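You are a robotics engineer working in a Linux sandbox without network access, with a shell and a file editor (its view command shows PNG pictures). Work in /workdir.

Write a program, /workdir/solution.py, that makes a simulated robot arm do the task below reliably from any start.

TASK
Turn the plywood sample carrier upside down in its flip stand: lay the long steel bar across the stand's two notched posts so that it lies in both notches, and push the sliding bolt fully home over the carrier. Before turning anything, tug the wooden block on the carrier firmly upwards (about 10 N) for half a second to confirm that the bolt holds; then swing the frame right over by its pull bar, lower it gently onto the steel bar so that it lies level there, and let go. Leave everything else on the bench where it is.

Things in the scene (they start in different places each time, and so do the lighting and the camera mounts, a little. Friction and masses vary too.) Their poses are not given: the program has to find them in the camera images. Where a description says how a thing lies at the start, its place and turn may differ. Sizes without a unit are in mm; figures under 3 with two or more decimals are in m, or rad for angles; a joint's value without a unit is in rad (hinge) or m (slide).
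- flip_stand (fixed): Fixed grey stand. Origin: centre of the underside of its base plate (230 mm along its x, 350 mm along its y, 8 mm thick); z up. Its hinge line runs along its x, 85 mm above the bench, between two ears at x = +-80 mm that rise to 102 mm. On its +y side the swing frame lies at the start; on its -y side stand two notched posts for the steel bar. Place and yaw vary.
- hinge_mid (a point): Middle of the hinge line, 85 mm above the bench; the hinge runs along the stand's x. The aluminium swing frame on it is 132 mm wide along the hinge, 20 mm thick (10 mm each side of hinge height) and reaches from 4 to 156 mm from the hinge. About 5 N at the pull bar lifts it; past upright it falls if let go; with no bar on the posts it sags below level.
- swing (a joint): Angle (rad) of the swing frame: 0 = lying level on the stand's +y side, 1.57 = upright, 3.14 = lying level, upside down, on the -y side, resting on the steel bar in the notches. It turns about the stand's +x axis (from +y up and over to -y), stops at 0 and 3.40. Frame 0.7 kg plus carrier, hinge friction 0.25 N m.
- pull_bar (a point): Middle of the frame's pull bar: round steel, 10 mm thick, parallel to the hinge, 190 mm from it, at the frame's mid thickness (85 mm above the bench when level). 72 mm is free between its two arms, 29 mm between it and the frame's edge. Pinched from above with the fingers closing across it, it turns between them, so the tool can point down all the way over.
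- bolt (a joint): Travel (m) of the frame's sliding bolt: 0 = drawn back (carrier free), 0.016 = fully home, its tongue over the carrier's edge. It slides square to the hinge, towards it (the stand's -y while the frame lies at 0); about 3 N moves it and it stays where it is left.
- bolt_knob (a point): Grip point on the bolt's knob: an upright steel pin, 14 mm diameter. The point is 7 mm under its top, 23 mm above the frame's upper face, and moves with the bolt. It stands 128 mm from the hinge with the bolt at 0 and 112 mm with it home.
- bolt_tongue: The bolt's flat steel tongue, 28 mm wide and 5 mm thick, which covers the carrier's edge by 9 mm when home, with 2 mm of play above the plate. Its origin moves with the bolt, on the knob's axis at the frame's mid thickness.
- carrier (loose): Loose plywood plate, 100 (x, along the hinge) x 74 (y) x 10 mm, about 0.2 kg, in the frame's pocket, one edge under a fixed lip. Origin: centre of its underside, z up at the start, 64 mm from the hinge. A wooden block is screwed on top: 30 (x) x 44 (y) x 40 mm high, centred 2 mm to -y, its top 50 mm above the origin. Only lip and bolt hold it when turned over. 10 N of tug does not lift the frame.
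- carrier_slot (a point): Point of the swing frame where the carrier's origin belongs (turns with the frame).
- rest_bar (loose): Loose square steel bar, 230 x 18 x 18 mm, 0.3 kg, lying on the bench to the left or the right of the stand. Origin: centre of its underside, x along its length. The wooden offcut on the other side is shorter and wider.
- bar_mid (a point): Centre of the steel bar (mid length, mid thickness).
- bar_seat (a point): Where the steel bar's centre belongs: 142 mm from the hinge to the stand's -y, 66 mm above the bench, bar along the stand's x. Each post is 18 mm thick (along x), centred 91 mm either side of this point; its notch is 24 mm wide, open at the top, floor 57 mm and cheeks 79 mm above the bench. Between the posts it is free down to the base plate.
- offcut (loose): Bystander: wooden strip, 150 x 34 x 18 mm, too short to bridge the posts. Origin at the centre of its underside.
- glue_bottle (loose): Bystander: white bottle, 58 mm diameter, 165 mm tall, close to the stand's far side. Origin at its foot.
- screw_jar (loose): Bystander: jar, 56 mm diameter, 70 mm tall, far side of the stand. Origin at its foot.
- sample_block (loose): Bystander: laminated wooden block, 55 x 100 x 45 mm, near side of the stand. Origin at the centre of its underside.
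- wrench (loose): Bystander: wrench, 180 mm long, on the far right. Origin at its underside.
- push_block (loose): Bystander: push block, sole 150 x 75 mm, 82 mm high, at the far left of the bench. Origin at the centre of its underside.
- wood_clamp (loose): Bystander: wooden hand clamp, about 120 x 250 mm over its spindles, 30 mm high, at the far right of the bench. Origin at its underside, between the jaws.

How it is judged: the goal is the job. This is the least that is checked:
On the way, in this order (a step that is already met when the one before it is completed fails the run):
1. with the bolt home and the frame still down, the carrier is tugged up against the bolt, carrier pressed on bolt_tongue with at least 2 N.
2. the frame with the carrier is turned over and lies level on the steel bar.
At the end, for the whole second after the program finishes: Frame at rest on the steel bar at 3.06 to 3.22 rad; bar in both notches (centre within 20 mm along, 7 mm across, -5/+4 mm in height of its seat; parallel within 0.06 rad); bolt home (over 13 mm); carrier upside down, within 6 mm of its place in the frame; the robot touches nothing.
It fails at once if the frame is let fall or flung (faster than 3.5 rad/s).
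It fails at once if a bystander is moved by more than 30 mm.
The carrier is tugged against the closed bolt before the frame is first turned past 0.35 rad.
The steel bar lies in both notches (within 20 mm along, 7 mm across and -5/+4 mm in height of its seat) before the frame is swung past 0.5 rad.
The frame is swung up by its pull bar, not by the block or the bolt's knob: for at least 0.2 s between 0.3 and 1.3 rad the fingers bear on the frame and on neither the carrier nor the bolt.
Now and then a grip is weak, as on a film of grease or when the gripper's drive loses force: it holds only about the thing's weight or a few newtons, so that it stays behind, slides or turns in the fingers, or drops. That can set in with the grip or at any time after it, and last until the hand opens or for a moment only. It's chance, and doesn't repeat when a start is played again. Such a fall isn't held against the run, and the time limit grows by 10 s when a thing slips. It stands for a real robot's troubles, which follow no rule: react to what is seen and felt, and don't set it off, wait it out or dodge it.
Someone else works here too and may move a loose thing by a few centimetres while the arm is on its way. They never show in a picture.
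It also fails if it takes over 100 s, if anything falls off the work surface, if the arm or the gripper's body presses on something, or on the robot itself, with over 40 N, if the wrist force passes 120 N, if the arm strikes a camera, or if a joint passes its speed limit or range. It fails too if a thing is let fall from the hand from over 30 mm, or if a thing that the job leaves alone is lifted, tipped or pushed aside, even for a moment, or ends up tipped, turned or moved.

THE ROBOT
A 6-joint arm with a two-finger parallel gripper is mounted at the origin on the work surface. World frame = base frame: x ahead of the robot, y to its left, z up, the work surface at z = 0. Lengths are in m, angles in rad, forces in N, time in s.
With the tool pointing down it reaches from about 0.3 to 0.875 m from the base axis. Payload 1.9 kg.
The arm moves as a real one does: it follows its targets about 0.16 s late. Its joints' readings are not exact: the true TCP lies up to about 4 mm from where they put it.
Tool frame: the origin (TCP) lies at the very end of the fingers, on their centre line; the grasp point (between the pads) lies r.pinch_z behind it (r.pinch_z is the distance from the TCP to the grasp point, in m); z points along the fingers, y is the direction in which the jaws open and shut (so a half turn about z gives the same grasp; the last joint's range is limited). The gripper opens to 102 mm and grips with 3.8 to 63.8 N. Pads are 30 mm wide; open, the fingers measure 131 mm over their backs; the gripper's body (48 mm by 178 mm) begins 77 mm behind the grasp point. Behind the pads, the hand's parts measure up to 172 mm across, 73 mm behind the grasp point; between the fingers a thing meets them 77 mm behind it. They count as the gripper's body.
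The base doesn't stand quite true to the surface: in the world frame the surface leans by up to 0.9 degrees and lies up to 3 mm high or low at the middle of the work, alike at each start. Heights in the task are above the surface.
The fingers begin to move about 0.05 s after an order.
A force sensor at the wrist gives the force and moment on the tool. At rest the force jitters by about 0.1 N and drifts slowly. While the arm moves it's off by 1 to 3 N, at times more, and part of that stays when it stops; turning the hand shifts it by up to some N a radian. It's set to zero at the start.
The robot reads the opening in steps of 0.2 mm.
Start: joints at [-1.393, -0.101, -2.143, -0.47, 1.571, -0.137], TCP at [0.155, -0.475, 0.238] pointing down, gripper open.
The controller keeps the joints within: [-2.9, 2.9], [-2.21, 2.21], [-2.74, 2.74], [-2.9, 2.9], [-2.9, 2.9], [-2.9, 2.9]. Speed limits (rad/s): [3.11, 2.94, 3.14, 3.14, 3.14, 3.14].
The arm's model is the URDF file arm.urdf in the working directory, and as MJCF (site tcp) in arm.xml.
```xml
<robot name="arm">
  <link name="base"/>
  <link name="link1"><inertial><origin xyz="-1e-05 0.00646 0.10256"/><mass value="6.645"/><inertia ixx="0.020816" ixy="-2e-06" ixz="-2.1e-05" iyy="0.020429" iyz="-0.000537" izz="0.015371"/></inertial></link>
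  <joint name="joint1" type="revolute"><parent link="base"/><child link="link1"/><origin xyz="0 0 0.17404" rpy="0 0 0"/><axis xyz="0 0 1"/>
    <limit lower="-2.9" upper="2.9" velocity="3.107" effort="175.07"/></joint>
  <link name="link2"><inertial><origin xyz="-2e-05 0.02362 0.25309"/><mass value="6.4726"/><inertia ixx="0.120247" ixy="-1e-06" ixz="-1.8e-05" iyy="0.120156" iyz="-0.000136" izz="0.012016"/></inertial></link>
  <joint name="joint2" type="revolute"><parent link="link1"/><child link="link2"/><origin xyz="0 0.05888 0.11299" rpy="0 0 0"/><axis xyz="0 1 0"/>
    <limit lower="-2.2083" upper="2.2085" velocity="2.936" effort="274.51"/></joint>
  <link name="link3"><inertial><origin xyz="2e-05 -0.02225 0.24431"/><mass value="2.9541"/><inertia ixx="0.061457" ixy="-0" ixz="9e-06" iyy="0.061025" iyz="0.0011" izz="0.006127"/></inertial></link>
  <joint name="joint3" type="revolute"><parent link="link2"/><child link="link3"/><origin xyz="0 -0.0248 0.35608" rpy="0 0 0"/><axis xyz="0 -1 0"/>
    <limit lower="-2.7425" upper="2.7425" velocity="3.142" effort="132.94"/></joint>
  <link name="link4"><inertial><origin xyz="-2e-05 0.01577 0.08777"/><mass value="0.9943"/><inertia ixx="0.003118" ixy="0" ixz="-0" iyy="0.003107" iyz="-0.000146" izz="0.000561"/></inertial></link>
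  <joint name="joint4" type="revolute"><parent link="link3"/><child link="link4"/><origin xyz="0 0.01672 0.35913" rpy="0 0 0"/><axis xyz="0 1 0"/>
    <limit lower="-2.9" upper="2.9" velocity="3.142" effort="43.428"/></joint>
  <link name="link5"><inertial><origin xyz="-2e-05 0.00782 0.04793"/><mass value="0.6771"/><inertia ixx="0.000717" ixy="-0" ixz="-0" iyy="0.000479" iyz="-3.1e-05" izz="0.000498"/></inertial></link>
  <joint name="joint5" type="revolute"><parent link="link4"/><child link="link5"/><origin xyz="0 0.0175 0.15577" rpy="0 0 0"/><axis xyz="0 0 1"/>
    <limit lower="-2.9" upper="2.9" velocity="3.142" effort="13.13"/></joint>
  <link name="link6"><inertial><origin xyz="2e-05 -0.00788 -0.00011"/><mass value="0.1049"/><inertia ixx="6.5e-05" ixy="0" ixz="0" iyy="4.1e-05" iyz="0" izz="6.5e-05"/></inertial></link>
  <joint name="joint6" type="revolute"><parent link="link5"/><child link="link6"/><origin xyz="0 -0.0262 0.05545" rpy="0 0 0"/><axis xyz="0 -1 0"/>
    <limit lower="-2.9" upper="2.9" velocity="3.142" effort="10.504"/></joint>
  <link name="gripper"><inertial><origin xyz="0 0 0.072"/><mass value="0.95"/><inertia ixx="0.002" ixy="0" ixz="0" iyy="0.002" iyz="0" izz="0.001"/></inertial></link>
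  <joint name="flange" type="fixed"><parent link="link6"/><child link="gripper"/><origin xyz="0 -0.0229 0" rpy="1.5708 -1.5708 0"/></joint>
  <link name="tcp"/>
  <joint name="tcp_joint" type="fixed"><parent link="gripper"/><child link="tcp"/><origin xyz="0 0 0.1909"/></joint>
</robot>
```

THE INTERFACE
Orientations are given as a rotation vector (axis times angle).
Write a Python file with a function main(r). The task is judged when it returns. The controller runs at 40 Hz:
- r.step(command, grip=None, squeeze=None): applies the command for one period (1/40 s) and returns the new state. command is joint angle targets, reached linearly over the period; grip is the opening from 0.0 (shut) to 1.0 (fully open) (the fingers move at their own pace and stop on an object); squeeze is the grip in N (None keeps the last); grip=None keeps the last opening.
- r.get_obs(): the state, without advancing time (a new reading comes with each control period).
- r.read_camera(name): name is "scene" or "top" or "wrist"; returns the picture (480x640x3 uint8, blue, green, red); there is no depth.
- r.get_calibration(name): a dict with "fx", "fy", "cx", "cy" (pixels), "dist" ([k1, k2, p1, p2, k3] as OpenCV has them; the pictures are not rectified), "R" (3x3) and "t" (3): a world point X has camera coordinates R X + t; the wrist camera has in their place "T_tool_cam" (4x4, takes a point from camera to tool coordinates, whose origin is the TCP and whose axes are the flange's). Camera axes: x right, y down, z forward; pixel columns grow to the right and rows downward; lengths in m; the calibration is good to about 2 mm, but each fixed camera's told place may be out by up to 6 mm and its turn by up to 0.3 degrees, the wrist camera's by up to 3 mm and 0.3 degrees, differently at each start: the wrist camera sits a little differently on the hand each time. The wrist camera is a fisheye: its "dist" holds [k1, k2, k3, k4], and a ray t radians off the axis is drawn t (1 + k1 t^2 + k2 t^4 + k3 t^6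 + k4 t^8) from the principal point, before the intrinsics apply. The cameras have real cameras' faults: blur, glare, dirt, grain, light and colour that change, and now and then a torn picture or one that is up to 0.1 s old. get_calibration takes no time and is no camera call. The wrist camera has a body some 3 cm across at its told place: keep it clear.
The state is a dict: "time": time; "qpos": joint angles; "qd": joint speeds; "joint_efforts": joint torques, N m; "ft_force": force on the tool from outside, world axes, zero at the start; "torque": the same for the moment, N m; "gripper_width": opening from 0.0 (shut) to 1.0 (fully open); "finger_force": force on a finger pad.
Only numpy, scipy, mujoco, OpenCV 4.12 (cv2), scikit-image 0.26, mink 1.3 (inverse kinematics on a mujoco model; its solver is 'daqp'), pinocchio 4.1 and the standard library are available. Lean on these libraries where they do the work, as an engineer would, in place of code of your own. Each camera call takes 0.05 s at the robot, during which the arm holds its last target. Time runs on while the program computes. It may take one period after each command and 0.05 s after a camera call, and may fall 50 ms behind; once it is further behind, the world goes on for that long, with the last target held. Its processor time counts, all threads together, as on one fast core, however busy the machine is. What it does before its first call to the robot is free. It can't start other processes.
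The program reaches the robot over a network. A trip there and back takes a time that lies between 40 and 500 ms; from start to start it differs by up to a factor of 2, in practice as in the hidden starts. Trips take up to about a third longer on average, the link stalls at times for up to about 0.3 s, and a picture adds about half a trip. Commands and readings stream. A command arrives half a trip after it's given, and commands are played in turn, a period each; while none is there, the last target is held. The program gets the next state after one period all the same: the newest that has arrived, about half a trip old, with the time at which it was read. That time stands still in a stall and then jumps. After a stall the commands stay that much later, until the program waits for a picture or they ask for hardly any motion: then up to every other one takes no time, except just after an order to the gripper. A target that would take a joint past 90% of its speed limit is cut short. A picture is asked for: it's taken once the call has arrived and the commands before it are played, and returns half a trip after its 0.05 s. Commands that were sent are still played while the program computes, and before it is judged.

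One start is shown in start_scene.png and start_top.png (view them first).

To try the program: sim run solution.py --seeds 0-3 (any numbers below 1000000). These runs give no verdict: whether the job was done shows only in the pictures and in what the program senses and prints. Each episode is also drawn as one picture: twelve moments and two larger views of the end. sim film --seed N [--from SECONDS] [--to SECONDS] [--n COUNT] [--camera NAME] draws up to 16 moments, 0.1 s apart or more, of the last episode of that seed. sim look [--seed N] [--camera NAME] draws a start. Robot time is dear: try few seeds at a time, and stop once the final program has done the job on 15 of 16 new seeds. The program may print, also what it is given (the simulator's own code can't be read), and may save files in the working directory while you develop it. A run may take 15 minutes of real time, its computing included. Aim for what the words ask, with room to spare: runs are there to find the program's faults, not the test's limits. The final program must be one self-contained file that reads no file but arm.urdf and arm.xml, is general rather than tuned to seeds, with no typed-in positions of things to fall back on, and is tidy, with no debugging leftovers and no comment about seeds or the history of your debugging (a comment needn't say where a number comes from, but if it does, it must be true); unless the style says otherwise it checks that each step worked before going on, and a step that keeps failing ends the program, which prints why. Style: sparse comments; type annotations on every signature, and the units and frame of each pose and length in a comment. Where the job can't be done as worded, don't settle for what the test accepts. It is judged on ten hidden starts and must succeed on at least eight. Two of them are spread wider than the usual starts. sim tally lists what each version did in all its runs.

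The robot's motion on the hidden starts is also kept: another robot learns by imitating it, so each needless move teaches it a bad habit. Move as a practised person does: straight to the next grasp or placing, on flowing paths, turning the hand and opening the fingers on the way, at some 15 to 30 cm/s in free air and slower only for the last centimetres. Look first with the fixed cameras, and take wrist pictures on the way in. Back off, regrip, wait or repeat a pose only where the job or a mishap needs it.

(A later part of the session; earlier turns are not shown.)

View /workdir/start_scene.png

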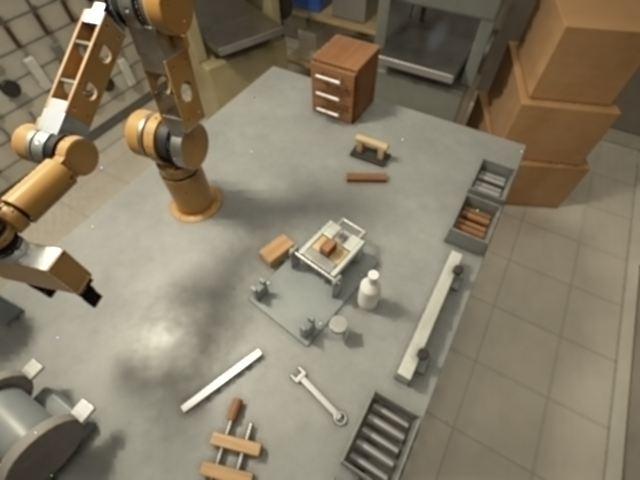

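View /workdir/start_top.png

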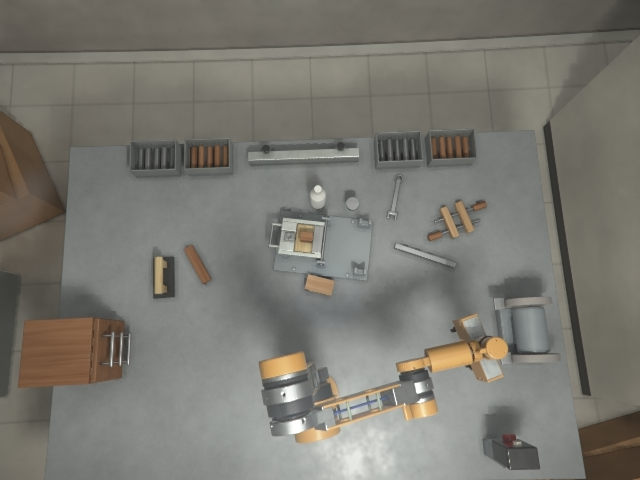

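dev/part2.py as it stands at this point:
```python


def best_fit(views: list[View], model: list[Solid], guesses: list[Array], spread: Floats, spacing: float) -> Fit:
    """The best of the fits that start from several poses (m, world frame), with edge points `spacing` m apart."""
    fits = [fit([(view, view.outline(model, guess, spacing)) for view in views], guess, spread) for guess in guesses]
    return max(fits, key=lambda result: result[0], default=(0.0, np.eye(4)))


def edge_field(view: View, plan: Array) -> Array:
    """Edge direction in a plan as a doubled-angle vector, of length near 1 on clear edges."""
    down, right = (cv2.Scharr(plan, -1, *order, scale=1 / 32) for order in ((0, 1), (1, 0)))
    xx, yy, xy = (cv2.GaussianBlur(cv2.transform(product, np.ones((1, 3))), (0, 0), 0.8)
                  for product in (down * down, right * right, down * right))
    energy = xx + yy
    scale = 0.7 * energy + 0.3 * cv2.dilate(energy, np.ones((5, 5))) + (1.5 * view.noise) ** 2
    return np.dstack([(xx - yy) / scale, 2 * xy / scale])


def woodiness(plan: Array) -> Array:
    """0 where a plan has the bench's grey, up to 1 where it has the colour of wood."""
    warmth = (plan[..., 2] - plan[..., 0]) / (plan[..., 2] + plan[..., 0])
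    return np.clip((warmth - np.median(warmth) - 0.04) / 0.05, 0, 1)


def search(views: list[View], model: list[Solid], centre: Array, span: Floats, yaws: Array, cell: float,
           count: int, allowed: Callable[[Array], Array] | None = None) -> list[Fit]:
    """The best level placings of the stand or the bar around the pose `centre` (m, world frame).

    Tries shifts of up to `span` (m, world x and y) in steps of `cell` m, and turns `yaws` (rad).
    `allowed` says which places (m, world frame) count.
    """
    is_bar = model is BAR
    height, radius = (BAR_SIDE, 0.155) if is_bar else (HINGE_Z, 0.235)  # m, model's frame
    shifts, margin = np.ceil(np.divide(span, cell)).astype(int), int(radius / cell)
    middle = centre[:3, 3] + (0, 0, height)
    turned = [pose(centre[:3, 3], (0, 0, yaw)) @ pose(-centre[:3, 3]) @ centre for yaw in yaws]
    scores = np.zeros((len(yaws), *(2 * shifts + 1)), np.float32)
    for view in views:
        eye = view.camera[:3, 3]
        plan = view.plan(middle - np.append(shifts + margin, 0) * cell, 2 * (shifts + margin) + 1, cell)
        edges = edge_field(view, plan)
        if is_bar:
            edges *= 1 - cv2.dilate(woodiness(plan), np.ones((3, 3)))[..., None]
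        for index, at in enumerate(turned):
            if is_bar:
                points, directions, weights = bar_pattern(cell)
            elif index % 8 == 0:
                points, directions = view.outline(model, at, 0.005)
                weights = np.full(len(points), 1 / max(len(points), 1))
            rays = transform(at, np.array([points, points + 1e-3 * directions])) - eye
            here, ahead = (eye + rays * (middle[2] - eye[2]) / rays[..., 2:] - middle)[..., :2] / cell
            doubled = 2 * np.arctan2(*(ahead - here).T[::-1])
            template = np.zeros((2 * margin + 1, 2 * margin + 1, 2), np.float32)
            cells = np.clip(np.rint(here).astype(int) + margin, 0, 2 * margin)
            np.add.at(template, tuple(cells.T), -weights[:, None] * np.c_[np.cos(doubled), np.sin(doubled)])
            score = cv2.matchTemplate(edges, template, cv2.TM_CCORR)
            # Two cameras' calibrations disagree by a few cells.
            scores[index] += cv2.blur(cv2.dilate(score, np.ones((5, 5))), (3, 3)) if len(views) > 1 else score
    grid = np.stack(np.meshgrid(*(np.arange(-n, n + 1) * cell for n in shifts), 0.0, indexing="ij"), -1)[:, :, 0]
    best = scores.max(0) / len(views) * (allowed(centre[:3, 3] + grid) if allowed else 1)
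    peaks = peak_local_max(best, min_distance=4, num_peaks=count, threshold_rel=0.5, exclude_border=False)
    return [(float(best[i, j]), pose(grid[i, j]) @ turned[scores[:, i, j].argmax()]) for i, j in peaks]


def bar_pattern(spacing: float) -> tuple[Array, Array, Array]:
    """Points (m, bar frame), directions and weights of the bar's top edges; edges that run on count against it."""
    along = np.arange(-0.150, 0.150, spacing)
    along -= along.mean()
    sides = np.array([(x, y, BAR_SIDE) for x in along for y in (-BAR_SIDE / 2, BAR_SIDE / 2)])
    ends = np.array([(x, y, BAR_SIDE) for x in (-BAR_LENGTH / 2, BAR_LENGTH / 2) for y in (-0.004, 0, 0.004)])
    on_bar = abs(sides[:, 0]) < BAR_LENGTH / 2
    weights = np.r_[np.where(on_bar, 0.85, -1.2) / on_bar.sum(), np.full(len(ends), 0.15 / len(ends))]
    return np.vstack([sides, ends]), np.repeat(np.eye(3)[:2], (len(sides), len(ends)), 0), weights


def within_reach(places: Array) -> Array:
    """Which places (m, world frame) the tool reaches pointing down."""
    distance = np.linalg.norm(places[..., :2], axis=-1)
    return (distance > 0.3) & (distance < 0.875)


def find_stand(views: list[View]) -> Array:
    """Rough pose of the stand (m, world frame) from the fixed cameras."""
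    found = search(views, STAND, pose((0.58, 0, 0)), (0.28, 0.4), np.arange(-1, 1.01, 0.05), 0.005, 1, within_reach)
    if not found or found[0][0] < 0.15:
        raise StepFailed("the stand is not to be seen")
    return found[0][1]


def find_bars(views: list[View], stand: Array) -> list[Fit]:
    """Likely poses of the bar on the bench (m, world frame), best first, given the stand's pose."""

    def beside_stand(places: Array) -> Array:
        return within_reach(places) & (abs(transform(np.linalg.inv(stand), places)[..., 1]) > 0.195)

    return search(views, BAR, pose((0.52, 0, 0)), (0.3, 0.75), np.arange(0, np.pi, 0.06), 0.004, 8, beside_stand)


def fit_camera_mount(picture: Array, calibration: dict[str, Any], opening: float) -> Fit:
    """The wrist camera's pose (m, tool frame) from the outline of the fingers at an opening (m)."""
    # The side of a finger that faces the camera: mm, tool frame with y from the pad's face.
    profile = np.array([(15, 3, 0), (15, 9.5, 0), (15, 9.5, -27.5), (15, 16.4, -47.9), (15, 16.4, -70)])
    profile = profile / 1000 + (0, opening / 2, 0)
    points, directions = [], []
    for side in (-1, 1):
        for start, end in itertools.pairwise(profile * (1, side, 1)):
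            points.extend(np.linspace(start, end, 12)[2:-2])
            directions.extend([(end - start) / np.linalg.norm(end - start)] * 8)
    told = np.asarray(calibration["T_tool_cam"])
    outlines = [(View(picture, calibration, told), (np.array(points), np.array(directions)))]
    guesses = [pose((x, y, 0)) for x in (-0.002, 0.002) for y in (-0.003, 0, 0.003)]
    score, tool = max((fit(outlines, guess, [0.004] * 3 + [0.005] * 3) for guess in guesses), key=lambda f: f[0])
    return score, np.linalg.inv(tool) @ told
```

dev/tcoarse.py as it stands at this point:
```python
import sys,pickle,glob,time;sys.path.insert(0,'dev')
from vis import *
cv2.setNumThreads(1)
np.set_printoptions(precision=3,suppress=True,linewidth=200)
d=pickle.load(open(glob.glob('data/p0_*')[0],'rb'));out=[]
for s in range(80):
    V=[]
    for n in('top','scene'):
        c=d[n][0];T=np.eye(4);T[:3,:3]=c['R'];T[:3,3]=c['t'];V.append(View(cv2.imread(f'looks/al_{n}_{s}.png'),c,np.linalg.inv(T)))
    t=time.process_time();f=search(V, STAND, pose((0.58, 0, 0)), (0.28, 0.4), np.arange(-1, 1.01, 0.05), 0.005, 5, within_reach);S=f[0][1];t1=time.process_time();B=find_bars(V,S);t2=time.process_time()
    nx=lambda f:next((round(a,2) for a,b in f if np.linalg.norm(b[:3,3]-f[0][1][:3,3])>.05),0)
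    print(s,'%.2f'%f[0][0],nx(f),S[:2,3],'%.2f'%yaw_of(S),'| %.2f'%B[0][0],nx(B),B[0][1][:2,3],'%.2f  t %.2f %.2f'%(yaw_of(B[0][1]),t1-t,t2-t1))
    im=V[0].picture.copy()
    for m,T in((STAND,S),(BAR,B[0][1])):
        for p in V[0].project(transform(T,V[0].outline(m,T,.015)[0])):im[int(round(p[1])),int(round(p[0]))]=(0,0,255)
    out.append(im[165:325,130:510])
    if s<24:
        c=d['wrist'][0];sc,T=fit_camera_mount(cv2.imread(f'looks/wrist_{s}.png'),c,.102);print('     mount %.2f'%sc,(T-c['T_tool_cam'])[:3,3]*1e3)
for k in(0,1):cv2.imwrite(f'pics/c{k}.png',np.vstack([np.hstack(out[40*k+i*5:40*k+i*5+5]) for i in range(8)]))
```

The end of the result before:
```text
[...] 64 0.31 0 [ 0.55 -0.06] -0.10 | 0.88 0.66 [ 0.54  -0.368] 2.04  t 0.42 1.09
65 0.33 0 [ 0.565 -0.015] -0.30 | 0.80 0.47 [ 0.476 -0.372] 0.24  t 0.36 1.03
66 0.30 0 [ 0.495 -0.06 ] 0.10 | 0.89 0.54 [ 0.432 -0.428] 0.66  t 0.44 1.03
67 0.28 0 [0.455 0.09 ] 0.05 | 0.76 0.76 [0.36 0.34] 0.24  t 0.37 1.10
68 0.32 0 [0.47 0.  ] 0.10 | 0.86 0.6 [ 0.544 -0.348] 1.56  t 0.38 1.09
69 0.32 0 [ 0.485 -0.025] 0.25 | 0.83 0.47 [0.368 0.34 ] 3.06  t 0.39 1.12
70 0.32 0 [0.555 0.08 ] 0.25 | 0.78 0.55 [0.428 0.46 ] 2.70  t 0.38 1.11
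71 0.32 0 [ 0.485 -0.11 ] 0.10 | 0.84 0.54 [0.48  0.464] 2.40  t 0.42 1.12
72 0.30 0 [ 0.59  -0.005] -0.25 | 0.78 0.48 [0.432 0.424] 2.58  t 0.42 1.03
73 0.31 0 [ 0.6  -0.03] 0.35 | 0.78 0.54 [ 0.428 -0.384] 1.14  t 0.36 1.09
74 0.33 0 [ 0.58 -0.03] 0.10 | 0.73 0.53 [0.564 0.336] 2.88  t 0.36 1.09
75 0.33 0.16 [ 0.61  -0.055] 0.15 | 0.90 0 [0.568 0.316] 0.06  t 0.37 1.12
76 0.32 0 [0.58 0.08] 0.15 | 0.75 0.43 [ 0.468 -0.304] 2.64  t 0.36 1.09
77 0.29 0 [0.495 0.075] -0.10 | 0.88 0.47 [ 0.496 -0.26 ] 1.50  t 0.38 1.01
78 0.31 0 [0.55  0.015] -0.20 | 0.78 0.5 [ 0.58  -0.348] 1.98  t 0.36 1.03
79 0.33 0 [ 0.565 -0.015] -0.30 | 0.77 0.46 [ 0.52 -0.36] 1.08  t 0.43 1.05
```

```bash
cd /workdir; sed -i 's/(0.3, 0.75), np.arange/(0.28, 0.65), np.arange/' dev/part2.py; sed -i 's/next((round(a,2) for a,b/next(((round(a,2),b[:2,3],round(yaw_of(b),2)) for a,b/; s/if s<24/if 0/' dev/tcoarse.py; cat dev/part1.py dev/part2.py > dev/vis.py; OMP_NUM_THREADS=1 python3 dev/tcoarse.py | grep -E '\(0\.(5[6-9]|[6-9])'
```

View /workdir/pics/c0.png

View /workdir/pics/c1.png

```text
4 0.29 0 [0.48 0.1 ] -0.30 | 0.85 (0.61, array([ 0.388, -0.196]), 1.14) [ 0.568 -0.412] 2.10  t 0.41 0.63
8 0.31 0 [ 0.54 -0.03] 0.20 | 0.87 (0.56, array([ 0.7  , -0.284]), 2.94) [0.536 0.356] 1.14  t 0.44 0.67
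20 0.28 (0.15, array([0.44, 0.08]), 0.05) [ 0.5   -0.115] 0.00 | 0.83 (0.57, array([ 0.296, -0.424]), 0.42) [0.448 0.38 ] 0.24  t 0.44 0.68
24 0.34 0 [ 0.51 -0.04] 0.00 | 0.87 (0.56, array([ 0.716, -0.272]), 3.0) [ 0.348 -0.3  ] 1.92  t 0.40 0.69
35 0.30 0 [0.475 0.01 ] 0.30 | 0.76 (0.66, array([ 0.388, -0.496]), 0.66) [0.516 0.44 ] 2.04  t 0.39 0.68
51 0.27 (0.14, array([ 0.295, -0.195]), 0.75) [ 0.48 -0.02] -0.20 | 0.79 (0.59, array([0.268, 0.568]), 0.06) [ 0.412 -0.484] 1.50  t 0.42 0.68
55 0.31 (0.16, array([ 0.355, -0.11 ]), 1.0) [0.555 0.01 ] 0.00 | 0.67 (0.59, array([0.288, 0.64 ]), 0.18) [0.512 0.264] 0.42  t 0.41 0.69
68 0.32 0 [0.47 0.  ] 0.10 | 0.86 (0.6, array([ 0.672, -0.264]), 0.3) [ 0.544 -0.348] 1.56  t 0.46 0.66
```

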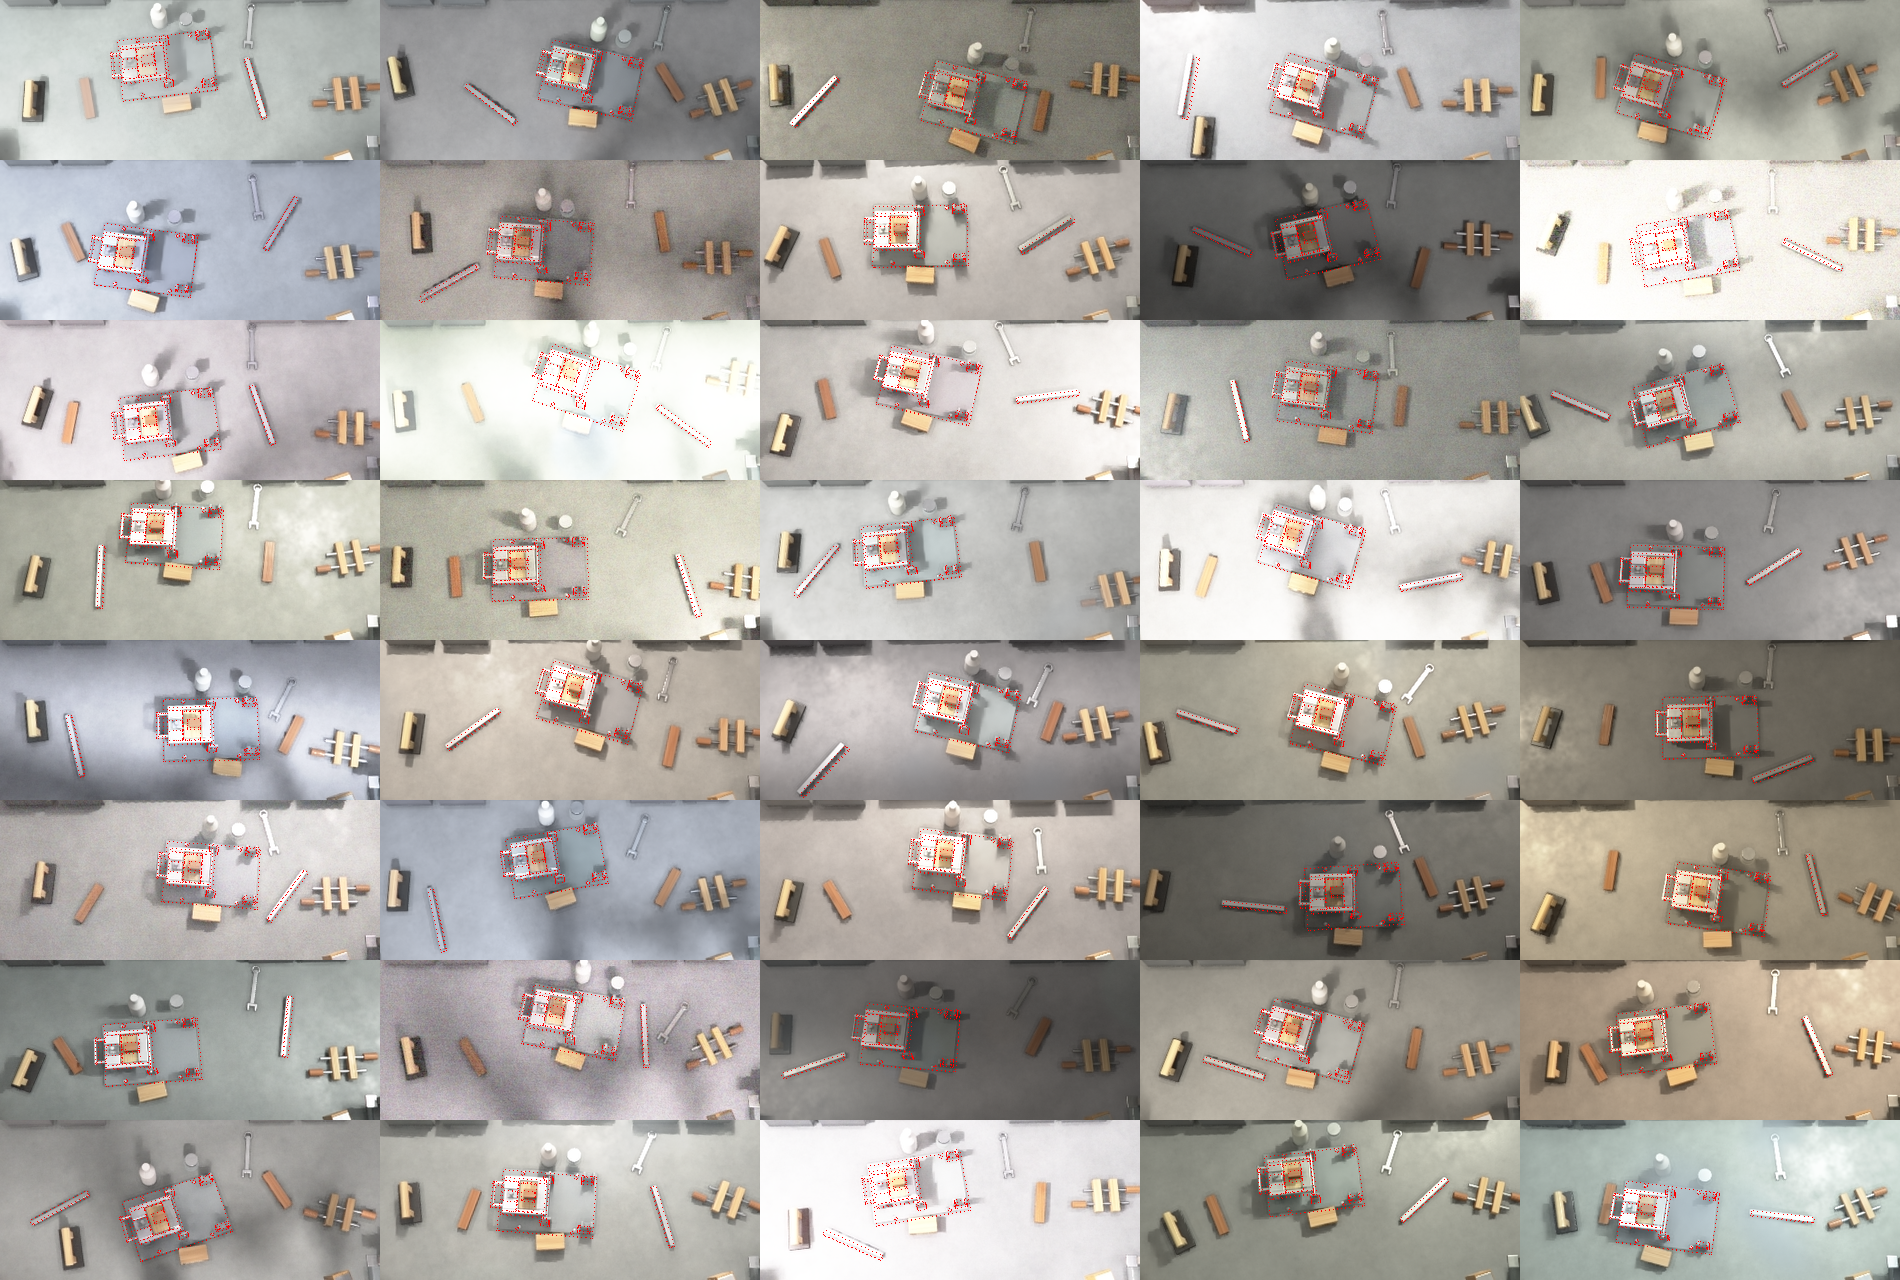

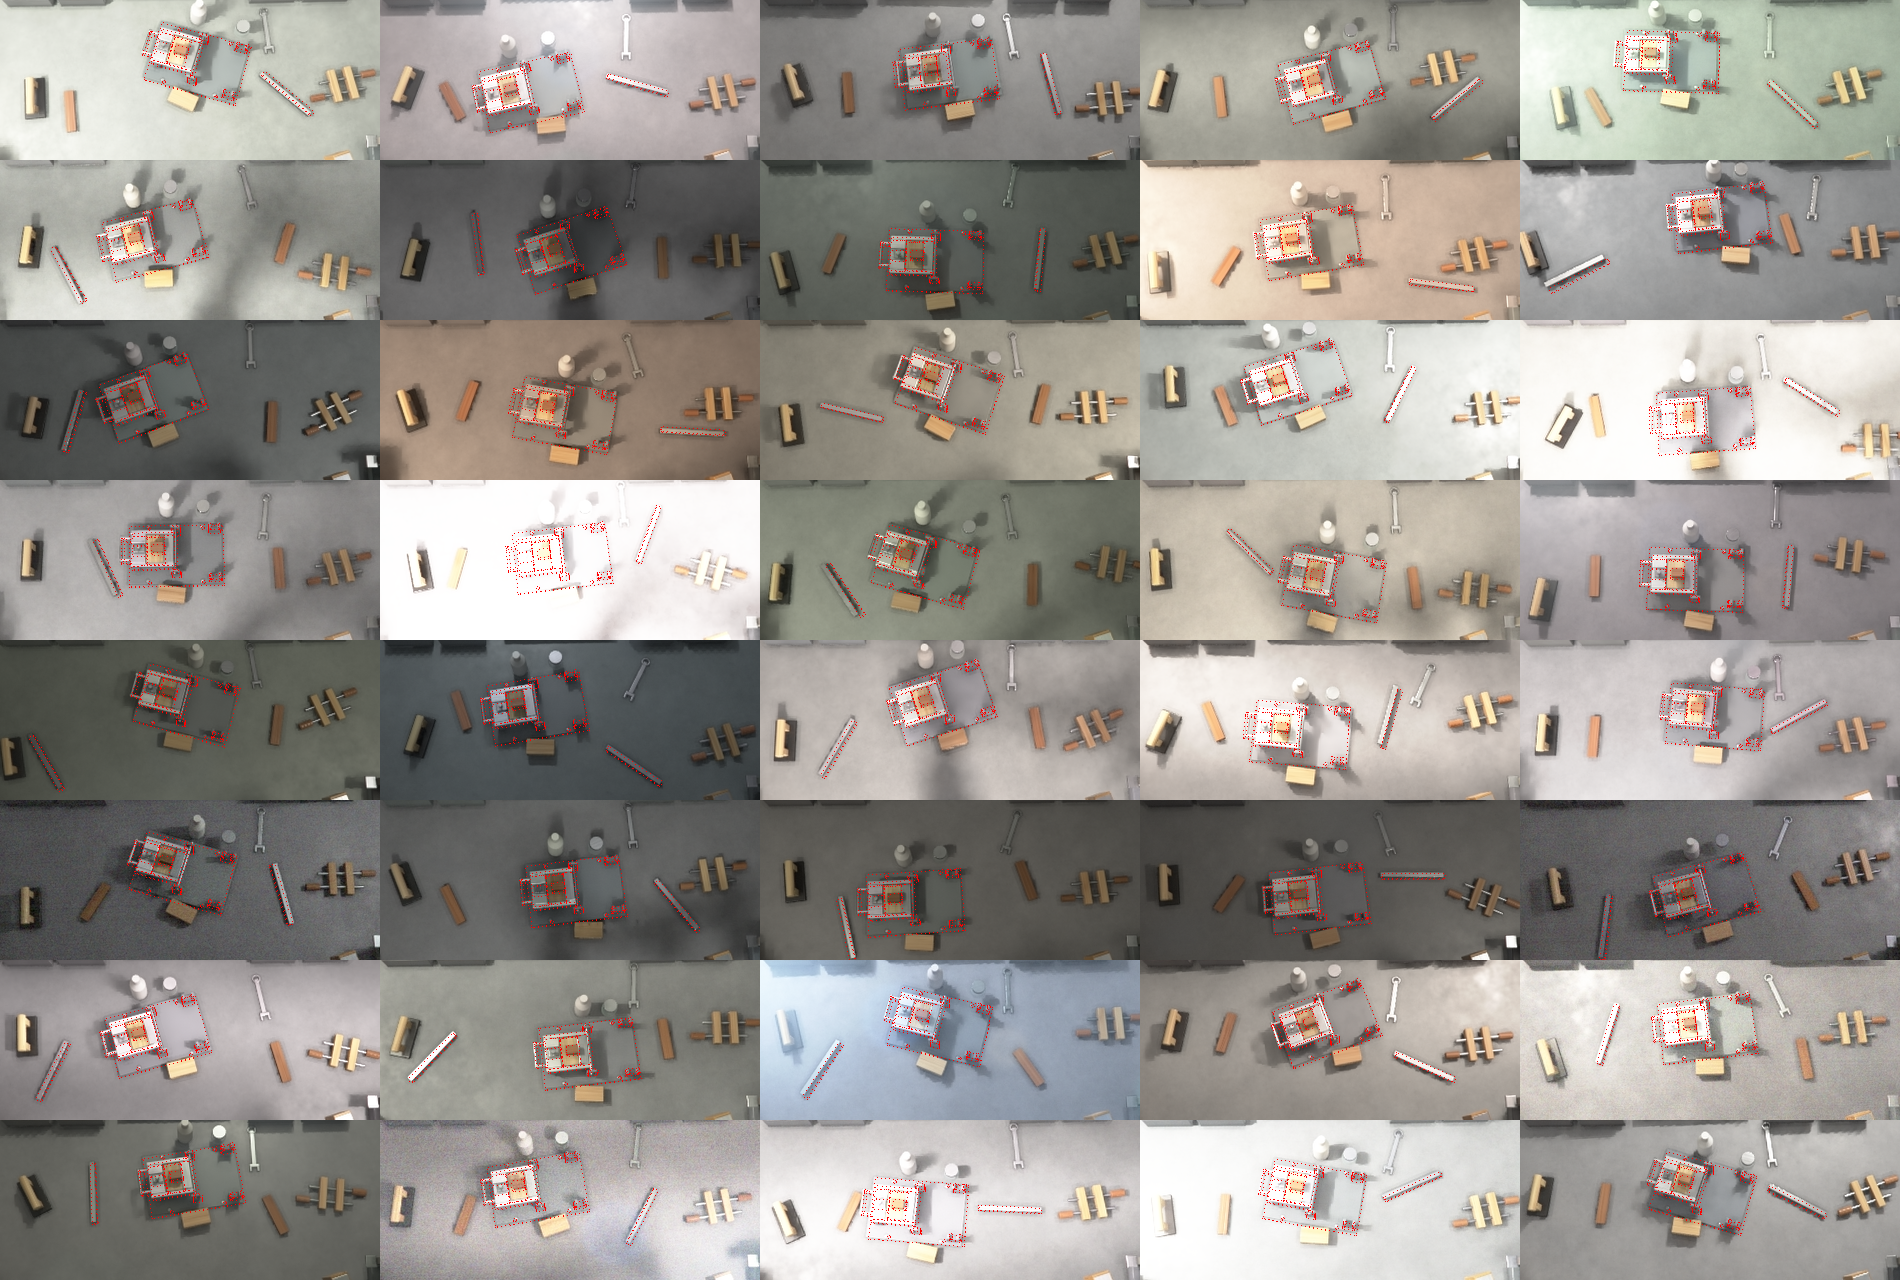

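```bash
cd /workdir; cat > dev/part3.py <<'E'


# ---------------------------------------------------------------- motion

PERIOD = 1 / 40  # s
FAST, NEAR, SLOW = 0.28, 0.12, 0.05  # m/s
ACCELERATION = 0.7  # m/s^2
TURN_RATE = 1.0  # rad/s, mean over a turn
DOWN = pose(rotvec=(np.pi, 0, 0))  # the tool pointing down, in any frame with z up

Leg = tuple[Array, float]  # where to (m, world frame) and how fast (m/s)


def timed(points: Array, speeds: Array) -> Array:
    """A dense path (m, world frame) with speed limits (m/s), resampled to one point a period from rest to rest."""
    keep = np.r_[True, np.linalg.norm(np.diff(points, axis=0), axis=1) > 1e-7]
    points, limit = points[keep], speeds[keep] ** 2
    if len(points) < 4:
        return points[-1:]
    run = np.r_[0, np.cumsum(np.linalg.norm(np.diff(points, axis=0), axis=1))]
    bend = np.linalg.norm(np.gradient(np.gradient(points, run, axis=0), run, axis=0), axis=1)
    limit = np.minimum(limit, ACCELERATION / (bend + 1e-6))
    limit[[0, -1]] = 0
    ramp = 2 * ACCELERATION * run
    rising = np.minimum.accumulate(limit - ramp) + ramp
    falling = np.minimum.accumulate((limit + ramp)[::-1])[::-1] - ramp
    speed = np.sqrt(np.maximum(np.minimum(rising, falling), 0))
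    times = np.r_[0, np.cumsum(2 * np.diff(run) / (speed[1:] + speed[:-1]))]
    ticks = np.arange(-2 * PERIOD, times[-1] + 4 * PERIOD, PERIOD)
    samples = np.column_stack([np.interp(ticks, times, axis) for axis in points.T])
    return gaussian_filter1d(samples, 1.5, axis=0, mode="nearest")


def rounded(start: Array, legs: list[Leg], blend: float) -> Array:
    """Timed path along straight legs from `start` (m, world frame), corners rounded over up to `blend` m."""
    corners = [start] + [goal for goal, _ in legs]
    share = np.linspace(0, 1, 60)[:, None]
    points, speeds = [], []
    for index, (corner, speed) in enumerate(legs):
        enter = leave = corner
        if index + 1 < len(legs):
            enter, leave = (corner + way * min(0.5, blend / (np.linalg.norm(way) + 1e-9))
                            for way in (corners[index] - corner, corners[index + 2] - corner))
        points += [start + share * (enter - start),
                   (1 - share) ** 2 * enter + 2 * share * (1 - share) * corner + share**2 * leave]
        speeds += [speed] * 90 + [legs[min(index + 1, len(legs) - 1)][1]] * 30
        start = leave
    return timed(np.vstack(points), np.array(speeds))


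class Arm:
    """Streams tool poses to the robot and keeps its latest readings."""

    def __init__(self, robot: Any) -> None:
        self.configuration = mink.Configuration(mujoco.MjModel.from_xml_path("arm.xml"))
        self.task = mink.FrameTask("tcp", "site", position_cost=1.0, orientation_cost=1.0)
        self.robot = robot
        self.state = robot.get_obs()
        self.joints = np.array(self.state["qpos"])
        self.target = self.tool()  # commanded tool pose, m, world frame
        self.mount = np.asarray(robot.get_calibration("wrist")["T_tool_cam"])  # wrist camera, m, tool frame
        self.forces: deque[Array] = deque([np.zeros(3)], maxlen=3)
        self.stale = 0  # periods since the last new reading

    def tool(self) -> Array:
        """Measured tool pose, m, world frame."""
        self.configuration.update(np.array(self.state["qpos"]))
        return self.configuration.get_transform_frame_to_world("tcp", "site").as_matrix()

    def opening(self) -> float:
        """Measured opening, m."""
        return self.state["gripper_width"] * JAW_SPAN

    def force(self) -> Array:
        """Lightly smoothed force on the tool, N, world frame."""
        return np.mean(self.forces, axis=0)

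    def send(self, target: Array, opening: float | None = None, squeeze: float | None = None) -> None:
        """Command a tool pose (m, world frame) for one period, and perhaps an opening (m) and a squeeze (N)."""
        self.configuration.update(self.joints)
        self.task.set_target(mink.SE3.from_matrix(target))
        for _ in range(3):
            self.configuration.integrate_inplace(mink.solve_ik(self.configuration, [self.task], 1.0, "daqp", 1e-8), 1.0)
        if abs(self.configuration.q - self.joints).max() > 2.6 * PERIOD:
            raise StepFailed("the arm cannot follow the path")
        self.joints, self.target = self.configuration.q.copy(), target
        last = self.state["time"]
        self.state = self.robot.step(self.joints, None if opening is None else opening / JAW_SPAN, squeeze)
        self.stale = 0 if self.state["time"] > last else self.stale + 1
        if not self.stale:
            self.forces.append(np.array(self.state["ft_force"]))

    def hold(self, seconds: float, until: Callable[[], bool] | None = None) -> bool:
        """Stay put for some seconds of fresh readings; True if `until` came true first."""
        end = self.state["time"] + seconds
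        while self.state["time"] < end:
            self.send(self.target)
            if until and until():
                return True
        return False

    def move(self, legs: list[Leg], facing: Array | None = None, turn: Floats = (0, 0.8), blend: float = 0.08,
             opening: float | None = None, squeeze: float | None = None,
             until: Callable[[], bool] | None = None) -> bool:
        """Run along the legs; True if `until` stopped it.

        The tool turns as the pose `facing` (world frame) over the shares `turn` of the time.
        `blend` and `opening` are in m.
        """
        path = rounded(self.target[:3, 3], legs, blend)
        start = self.target[:3, :3]
        rotvec = np.zeros(3) if facing is None else Rotation.from_matrix(facing[:3, :3] @ start.T).as_rotvec()
        needed = int(np.linalg.norm(rotvec) / TURN_RATE / (turn[1] - turn[0]) / PERIOD)
        if needed > len(path):
            ticks = np.linspace(0, len(path) - 1, needed)
            path = np.column_stack([np.interp(ticks, np.arange(len(path)), axis) for axis in path.T])
        for index, point in enumerate(path):
            share = np.clip(((index + 1) / len(path) - turn[0]) / (turn[1] - turn[0]), 0, 1)
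            target = pose(point, rotvec * share**2 * (3 - 2 * share))
            target[:3, :3] = target[:3, :3] @ start
            self.send(target, opening, squeeze)
            opening = squeeze = None
            if until and until():
                return True
        return False

    def grip(self, size: float, squeeze: float) -> bool:
        """Close the fingers; True if they stop on something `size` m thick."""
        self.send(self.target, 0.0, squeeze)
        widths: deque[float] = deque(maxlen=4)
        wide = self.opening()

        def stopped() -> bool:
            if not self.stale:
                widths.append(self.opening())
            return len(widths) == 4 and np.ptp(widths) < 0.0005 and widths[-1] < wide - 0.002

        self.hold(1.5, stopped)
        return abs(self.opening() - size) < 0.003

    def release(self, opening: float) -> None:
        """Open the fingers to `opening` m and give them time to leave the thing."""
        self.send(self.target, opening, 20.0)
        for _ in range(3):
            self.send(self.target)

    def look(self, name: str = "wrist") -> View:
        """Take a picture; for the wrist camera, once the arm has caught up with its target."""
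        calibration = self.robot.get_calibration(name)
        if name != "wrist":
            to_camera = pose(calibration["t"], Rotation.from_matrix(calibration["R"]).as_rotvec())
            return View(self.robot.read_camera(name), calibration, np.linalg.inv(to_camera))
        for _ in range(9):
            self.send(self.target)
        picture = self.robot.read_camera(name)
        self.state = self.robot.get_obs()
        self.forces.extend([np.array(self.state["ft_force"])] * 3)
        tool = self.tool()
        return View(picture, calibration, tool @ self.mount, [s.placed(tool) for s in hand_shape(self.opening())])
E
cat > dev/part4.py <<'E'


class Job:
    def __init__(self, robot):
        self.arm = Arm(robot)
    def at(self, x, y, z): return transform(self.stand, np.array([x, y, z]))
    def local(self): return transform(np.linalg.inv(self.stand), self.arm.tool()[:3, 3])
    def run(self):
        arm = self.arm; r = arm.robot
        def mark(*a): print('%.2f' % arm.state['time'], *a); r.mark(a[0], self.stand)
        def show(T): return T[:3, 3] * 1e3, np.degrees(Rotation.from_matrix(T[:3, :3]).as_euler('zxy'))
        views = [arm.look('top'), arm.look('scene')]
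        c = r.get_calibration('wrist'); told = arm.mount
        sc, arm.mount = fit_camera_mount(r.read_camera('wrist'), c, arm.opening())
        self.stand = find_stand(views); bs, bar = find_bars(views, self.stand)[0]
        mark('coarse', sc, told[:3, 3] * 1e3, (arm.mount - told)[:3, 3] * 1e3, c['fx'], c['cx'], show(self.stand), bs, show(bar))
        yaw = min((yaw_of(bar) + k * np.pi for k in (-1, 0, 1)), key=lambda y: .3 * abs(y - yaw_of(arm.target)) + abs(y - yaw_of(self.stand)))
        bar = pose(bar[:3, 3], (0, 0, yaw))
        left = transform(np.linalg.inv(self.stand), bar[:3, 3])[1] > 0
        hover = transform(bar, np.array([-.04, 0, .115]))
        arm.move(([(hover + (0, 0, .09), FAST)] if left else []) + [(hover, FAST)], bar @ DOWN, opening=.044)
        v = arm.look()
        g = search([v], BAR, bar, (.07, .07), np.arange(-.45, .46, .03), .0025, 3)
        sc, bar = best_fit([v], BAR, [a for _, a in g], [.01, .01, .01, .02, .02, .05], .003)
        mark('bar', [a for a, _ in g], sc, show(bar))
        bar = pose(bar[:3, 3], (0, 0, yaw_of(bar))); p = bar[:3, 3]
        arm.move([(p + (0, 0, .05), FAST), (p + (0, 0, .005), NEAR)], bar @ DOWN, (0, .6))
        mark('grip', arm.grip(BAR_SIDE, 30), arm.opening(), arm.force())
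        z = .2 if left else .15
        arm.move([(np.r_[p[:2], z], FAST), (self.at(0, SEAT_Y, z), FAST), (self.at(0, SEAT_Y, .125), FAST)], self.stand @ DOWN, (.25, .85))
        v = arm.look(); v.blockers.append(box((-120, 120), (-11, 11), (-15, 8)).placed(arm.tool()))
        g = search([v], STAND, self.stand, (.03, .03), np.arange(-.075, .08, .025), .003, 2)
        sc, self.stand = best_fit([v], STAND, [a for _, a in g], [.01, .01, .01, .02, .02, .05], .005)
        mark('seat', [a for a, _ in g], sc, show(self.stand), arm.force())
        seat_stand = self.stand
        f0 = arm.force(); z = NOTCH_FLOOR_Z + .005
        hit = arm.move([(self.at(0, SEAT_Y, z + .032), NEAR), (self.at(0, SEAT_Y, z + .002), SLOW), (self.at(0, SEAT_Y, z - .008), .008)], self.stand @ DOWN, (0, .2), .004, squeeze=10, until=lambda: (arm.force() - f0)[2] > 2.5)
        mark('landed', hit, self.local() * 1e3)
        arm.target = arm.tool(); arm.release(.03)
        arm.move([(self.at(0, SEAT_Y, .16), FAST), (self.at(-.02, .12, .155), FAST)])
        v = arm.look()
        sc, self.stand = best_fit([v], STAND, [self.stand], [.01, .01, .01, .02, .02, .05], .005)
        ds = np.arange(-.002, .0181, .001)
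        ss = [agreement([v], BOLT, self.stand @ pose((0, -d, 0)), .003) for d in ds]
        _, car = best_fit([v], CARRIER[1:], [self.stand], [.004, .004, 1e-4, 1e-4, 1e-4, 1e-4], .003)
        off = (np.linalg.inv(self.stand) @ car)[:3, 3]
        mark('knob', sc, show(self.stand), np.round(ss, 2), off * 1e3)
        y = KNOB_BACK_Y - ds[np.argmax(ss)]; z = .108
        arm.move([(self.at(0, y, .135), NEAR), (self.at(0, y, z), NEAR)], self.stand @ DOWN)
        f0 = arm.force()
        mark('gripknob', arm.grip(KNOB_THICKNESS, 10), arm.opening())
        hit = arm.move([(self.at(0, .113, z), .04), (self.at(0, .109, z), .003)], blend=0, until=lambda: (arm.force() - f0) @ self.stand[:3, 1] > 8)
        mark('home', hit, self.local() * 1e3)
        arm.target = arm.tool(); arm.release(.022)
        y = BLOCK_Y + off[1]
        arm.move([(self.at(0, .112, .142), NEAR)])
        arm.move([(self.at(0, y, .142), NEAR), (self.at(0, y, .112), SLOW)], opening=.056, blend=.008)
        arm.hold(.5); f0 = arm.force()
        mark('gripblock', arm.grip(BLOCK_LENGTH, 25), arm.opening())
        n = 0
        for i in range(240):
            f = (arm.force() - f0) @ self.stand[:3, :3]; pull = -f[2]
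            vz = np.clip(.00012 * (10 - pull), -.002, .002)
            arm.send(pose(self.stand[:3, :3] @ np.array([.00005 * f[0], .00005 * f[1], vz]) * PERIOD) @ arm.target)
            n += pull > 8.5
            if n > 40: break
        mark('tugged', n, self.local() * 1e3)
        arm.release(.056)
        arm.move([(self.at(0, y, .145), NEAR)])
        z = HINGE_Z - .014
        arm.move([(self.at(0, .19, .145), FAST), (self.at(0, .19, z), NEAR)], opening=.026, blend=.02)
        arm.hold(.5); f0 = arm.force()
        mark('grippull', arm.grip(PULL_THICKNESS, 15), arm.opening())
        ang = np.linspace(0, np.pi + .06, 700)
        arc = np.c_[0 * ang, PULL_RADIUS * np.cos(ang), z + PULL_RADIUS * np.sin(ang)]
        w = (.5 - .5 * np.cos(ang))[:, None]
        path = timed((1 - w) * transform(self.stand, arc) + w * transform(seat_stand, arc), np.interp(ang, [0, 2.8, np.pi - .02], [.18, .18, .01]))
        shift = np.zeros(3); hinge = self.at(0, 0, z)
        for p in path:
            f = arm.force() - f0
            rad = arm.tool()[:3, 3] - hinge; rad /= np.linalg.norm(rad)
            shift += rad * (f @ rad) * .00008 * PERIOD
            T = arm.target.copy(); T[:3, 3] = p + shift; arm.send(T)
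            l = self.local()
            if l[1] < 0 and l[2] < z + .012 and f[2] > 1: break
        mark('down', self.local() * 1e3, shift * 1e3, arm.opening())
        arm.target = arm.tool(); arm.release(.026)
        arm.move([(arm.target[:3, 3] + (0, 0, .08), FAST)])
        v = arm.look()
        mark('end')


class Rec:
    def __init__(s, r): s.r = r; s.log = []; s.pics = []; s.marks = []
    def get_obs(s): return s.r.get_obs()
    def get_calibration(s, n): return s.r.get_calibration(n)
    def mark(s, n, S): s.marks.append((n, len(s.log), S))
    def step(s, q, g=None, sq=None):
        o = s.r.step(q, g, sq); s.log.append((q, g, sq, o)); return o
    def read_camera(s, n):
        im = s.r.read_camera(n); s.pics.append((n, im, s.r.get_calibration(n), s.r.get_obs(), len(s.log))); return im


def main(r):
    import pickle, time
    np.set_printoptions(precision=2, suppress=True, linewidth=200)
    cv2.setNumThreads(1)
    r = Rec(r)
    try: Job(r).run()
    finally:
        f = 'data/r_%d.pkl' % (time.time() * 1000 % 1e9); pickle.dump((r.log, r.pics, r.marks), open(f, 'wb')); print(f)
E
cat dev/part[1-4].py > dev/t1.py; sim run dev/t1.py --seeds 0-1
```

```text
seed 0: ran (33.4 s, 0.92 s of it while the program computed)
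  peaks (forces smoothed over 0.04 s; joint_speed as a share of its limit): {'wrist_N': 41.36, 'joint_speed': 0.28}
  printed:
    0.00 coarse 0.8795328714346673 [  75.     -7.31 -170.63] [ 1.58 -1.99 -0.3 ] 298.772 315.316 (array([595.,  45.,   0.]), array([5.73, 0.  , 0.  ])) 0.835335373878479 (array([ 500., -280.,    0.]), array([13.75,  0.  ,  0.  ]))
    3.82 bar [0.8509430289268494, 0.7631168365478516, 0.5761602520942688] 0.88807431284624 (array([ 504.03, -277.69,   -0.67]), array([14.03, -0.89,  0.73]))
    5.47 grip True 0.017927030207924674 [-4.62 -2.78 -2.12]
    7.94 seat [0.403217077255249] 0.6624828674405692 (array([589.93,  48.31,  -1.68]), array([5.62, 0.54, 1.36])) [-4.35 -2.14 -3.09]
    9.32 landed True [  -0.03 -141.98   64.46]
    11.72 knob 0.7610878058724251 (array([591.69,  47.2 ,  -2.59]), array([5.53, 0.15, 1.13])) [0.52 0.47 0.48 0.49 0.43 0.5  0.67 0.65 0.58 0.59 0.55 0.51 0.5  0.5  0.56 0.47 0.5  0.47 0.47 0.53 0.57] [ 0.28 -0.1  -0.01]
    12.88 gripknob True 0.013669360533542564
    14.70 home False [  0.2  111.71 108.47]
    17.54 gripblock True 0.043921224009415456
    21.68 tugged 41 [ -0.39  61.84 114.1 ]
    24.80 grippull True 0.009635778736759512
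    30.52 down [  -0.03 -190.24   66.54] [ 0.04 -0.14  1.51] 0.009635778736759512
    32.05 end
    data/r_217471526.pkl
seed 1: ran (36.13 s, 0.92 s of it while the program computed)
  peaks (forces smoothed over 0.04 s; joint_speed as a share of its limit): {'wrist_N': 35.66, 'joint_speed': 0.3}
  printed:
    0.00 coarse 0.8792568430217775 [  75.     -7.31 -170.62] [ 1.01  1.02 -0.56] 298.772 315.316 (array([ 535., -115.,    0.]), array([-14.32,   0.  ,   0.  ])) 0.7693220376968384 (array([448., 264.,   0.]), array([51.57,  0.  ,  0.  ]))
    5.35 bar [0.9092686772346497] 0.9375977965399003 (array([449.23, 253.7 ,  -2.68]), array([53.37, -1.27, -0.52]))
    6.94 grip True 0.017927030207924674 [-0.79  4.67 -2.36]
    10.72 seat [0.4601562023162842] 0.7266220546302119 (array([ 536.53, -116.13,   -2.75]), array([-13.72,   0.58,   1.08])) [ 1.01  2.28 -2.17]
    12.55 landed True [   0.58 -142.2    60.87]
    14.94 knob 0.6735124424567699 (array([ 538.03, -117.68,   -2.54]), array([-13.59,   0.08,   1.16])) [0.49 0.64 0.83 0.64 0.57 0.6  0.59 0.53 0.6  0.53 0.43 0.44 0.55 0.56 0.45 0.4  0.54 0.51 0.41 0.48 0.47] [ 0.18  0.13 -0.01]
    16.10 gripknob True 0.013669360533542564
    18.02 home False [  0.15 111.89 108.54]
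    20.86 gripblock True 0.043921224009415456
    24.93 tugged 41 [ -0.44  62.12 114.16]
    28.06 grippull True 0.009635778736759512
    33.43 down [  -1.02 -190.03   65.95] [0.03 0.04 1.16] 0.009635778736759512
    34.79 end
    data/r_217474430.pkl
seed 0 drawn, picture: /workdir/pics/film_4_0.png
seed 1 drawn, picture: /workdir/pics/film_4_1.png
2 run
```

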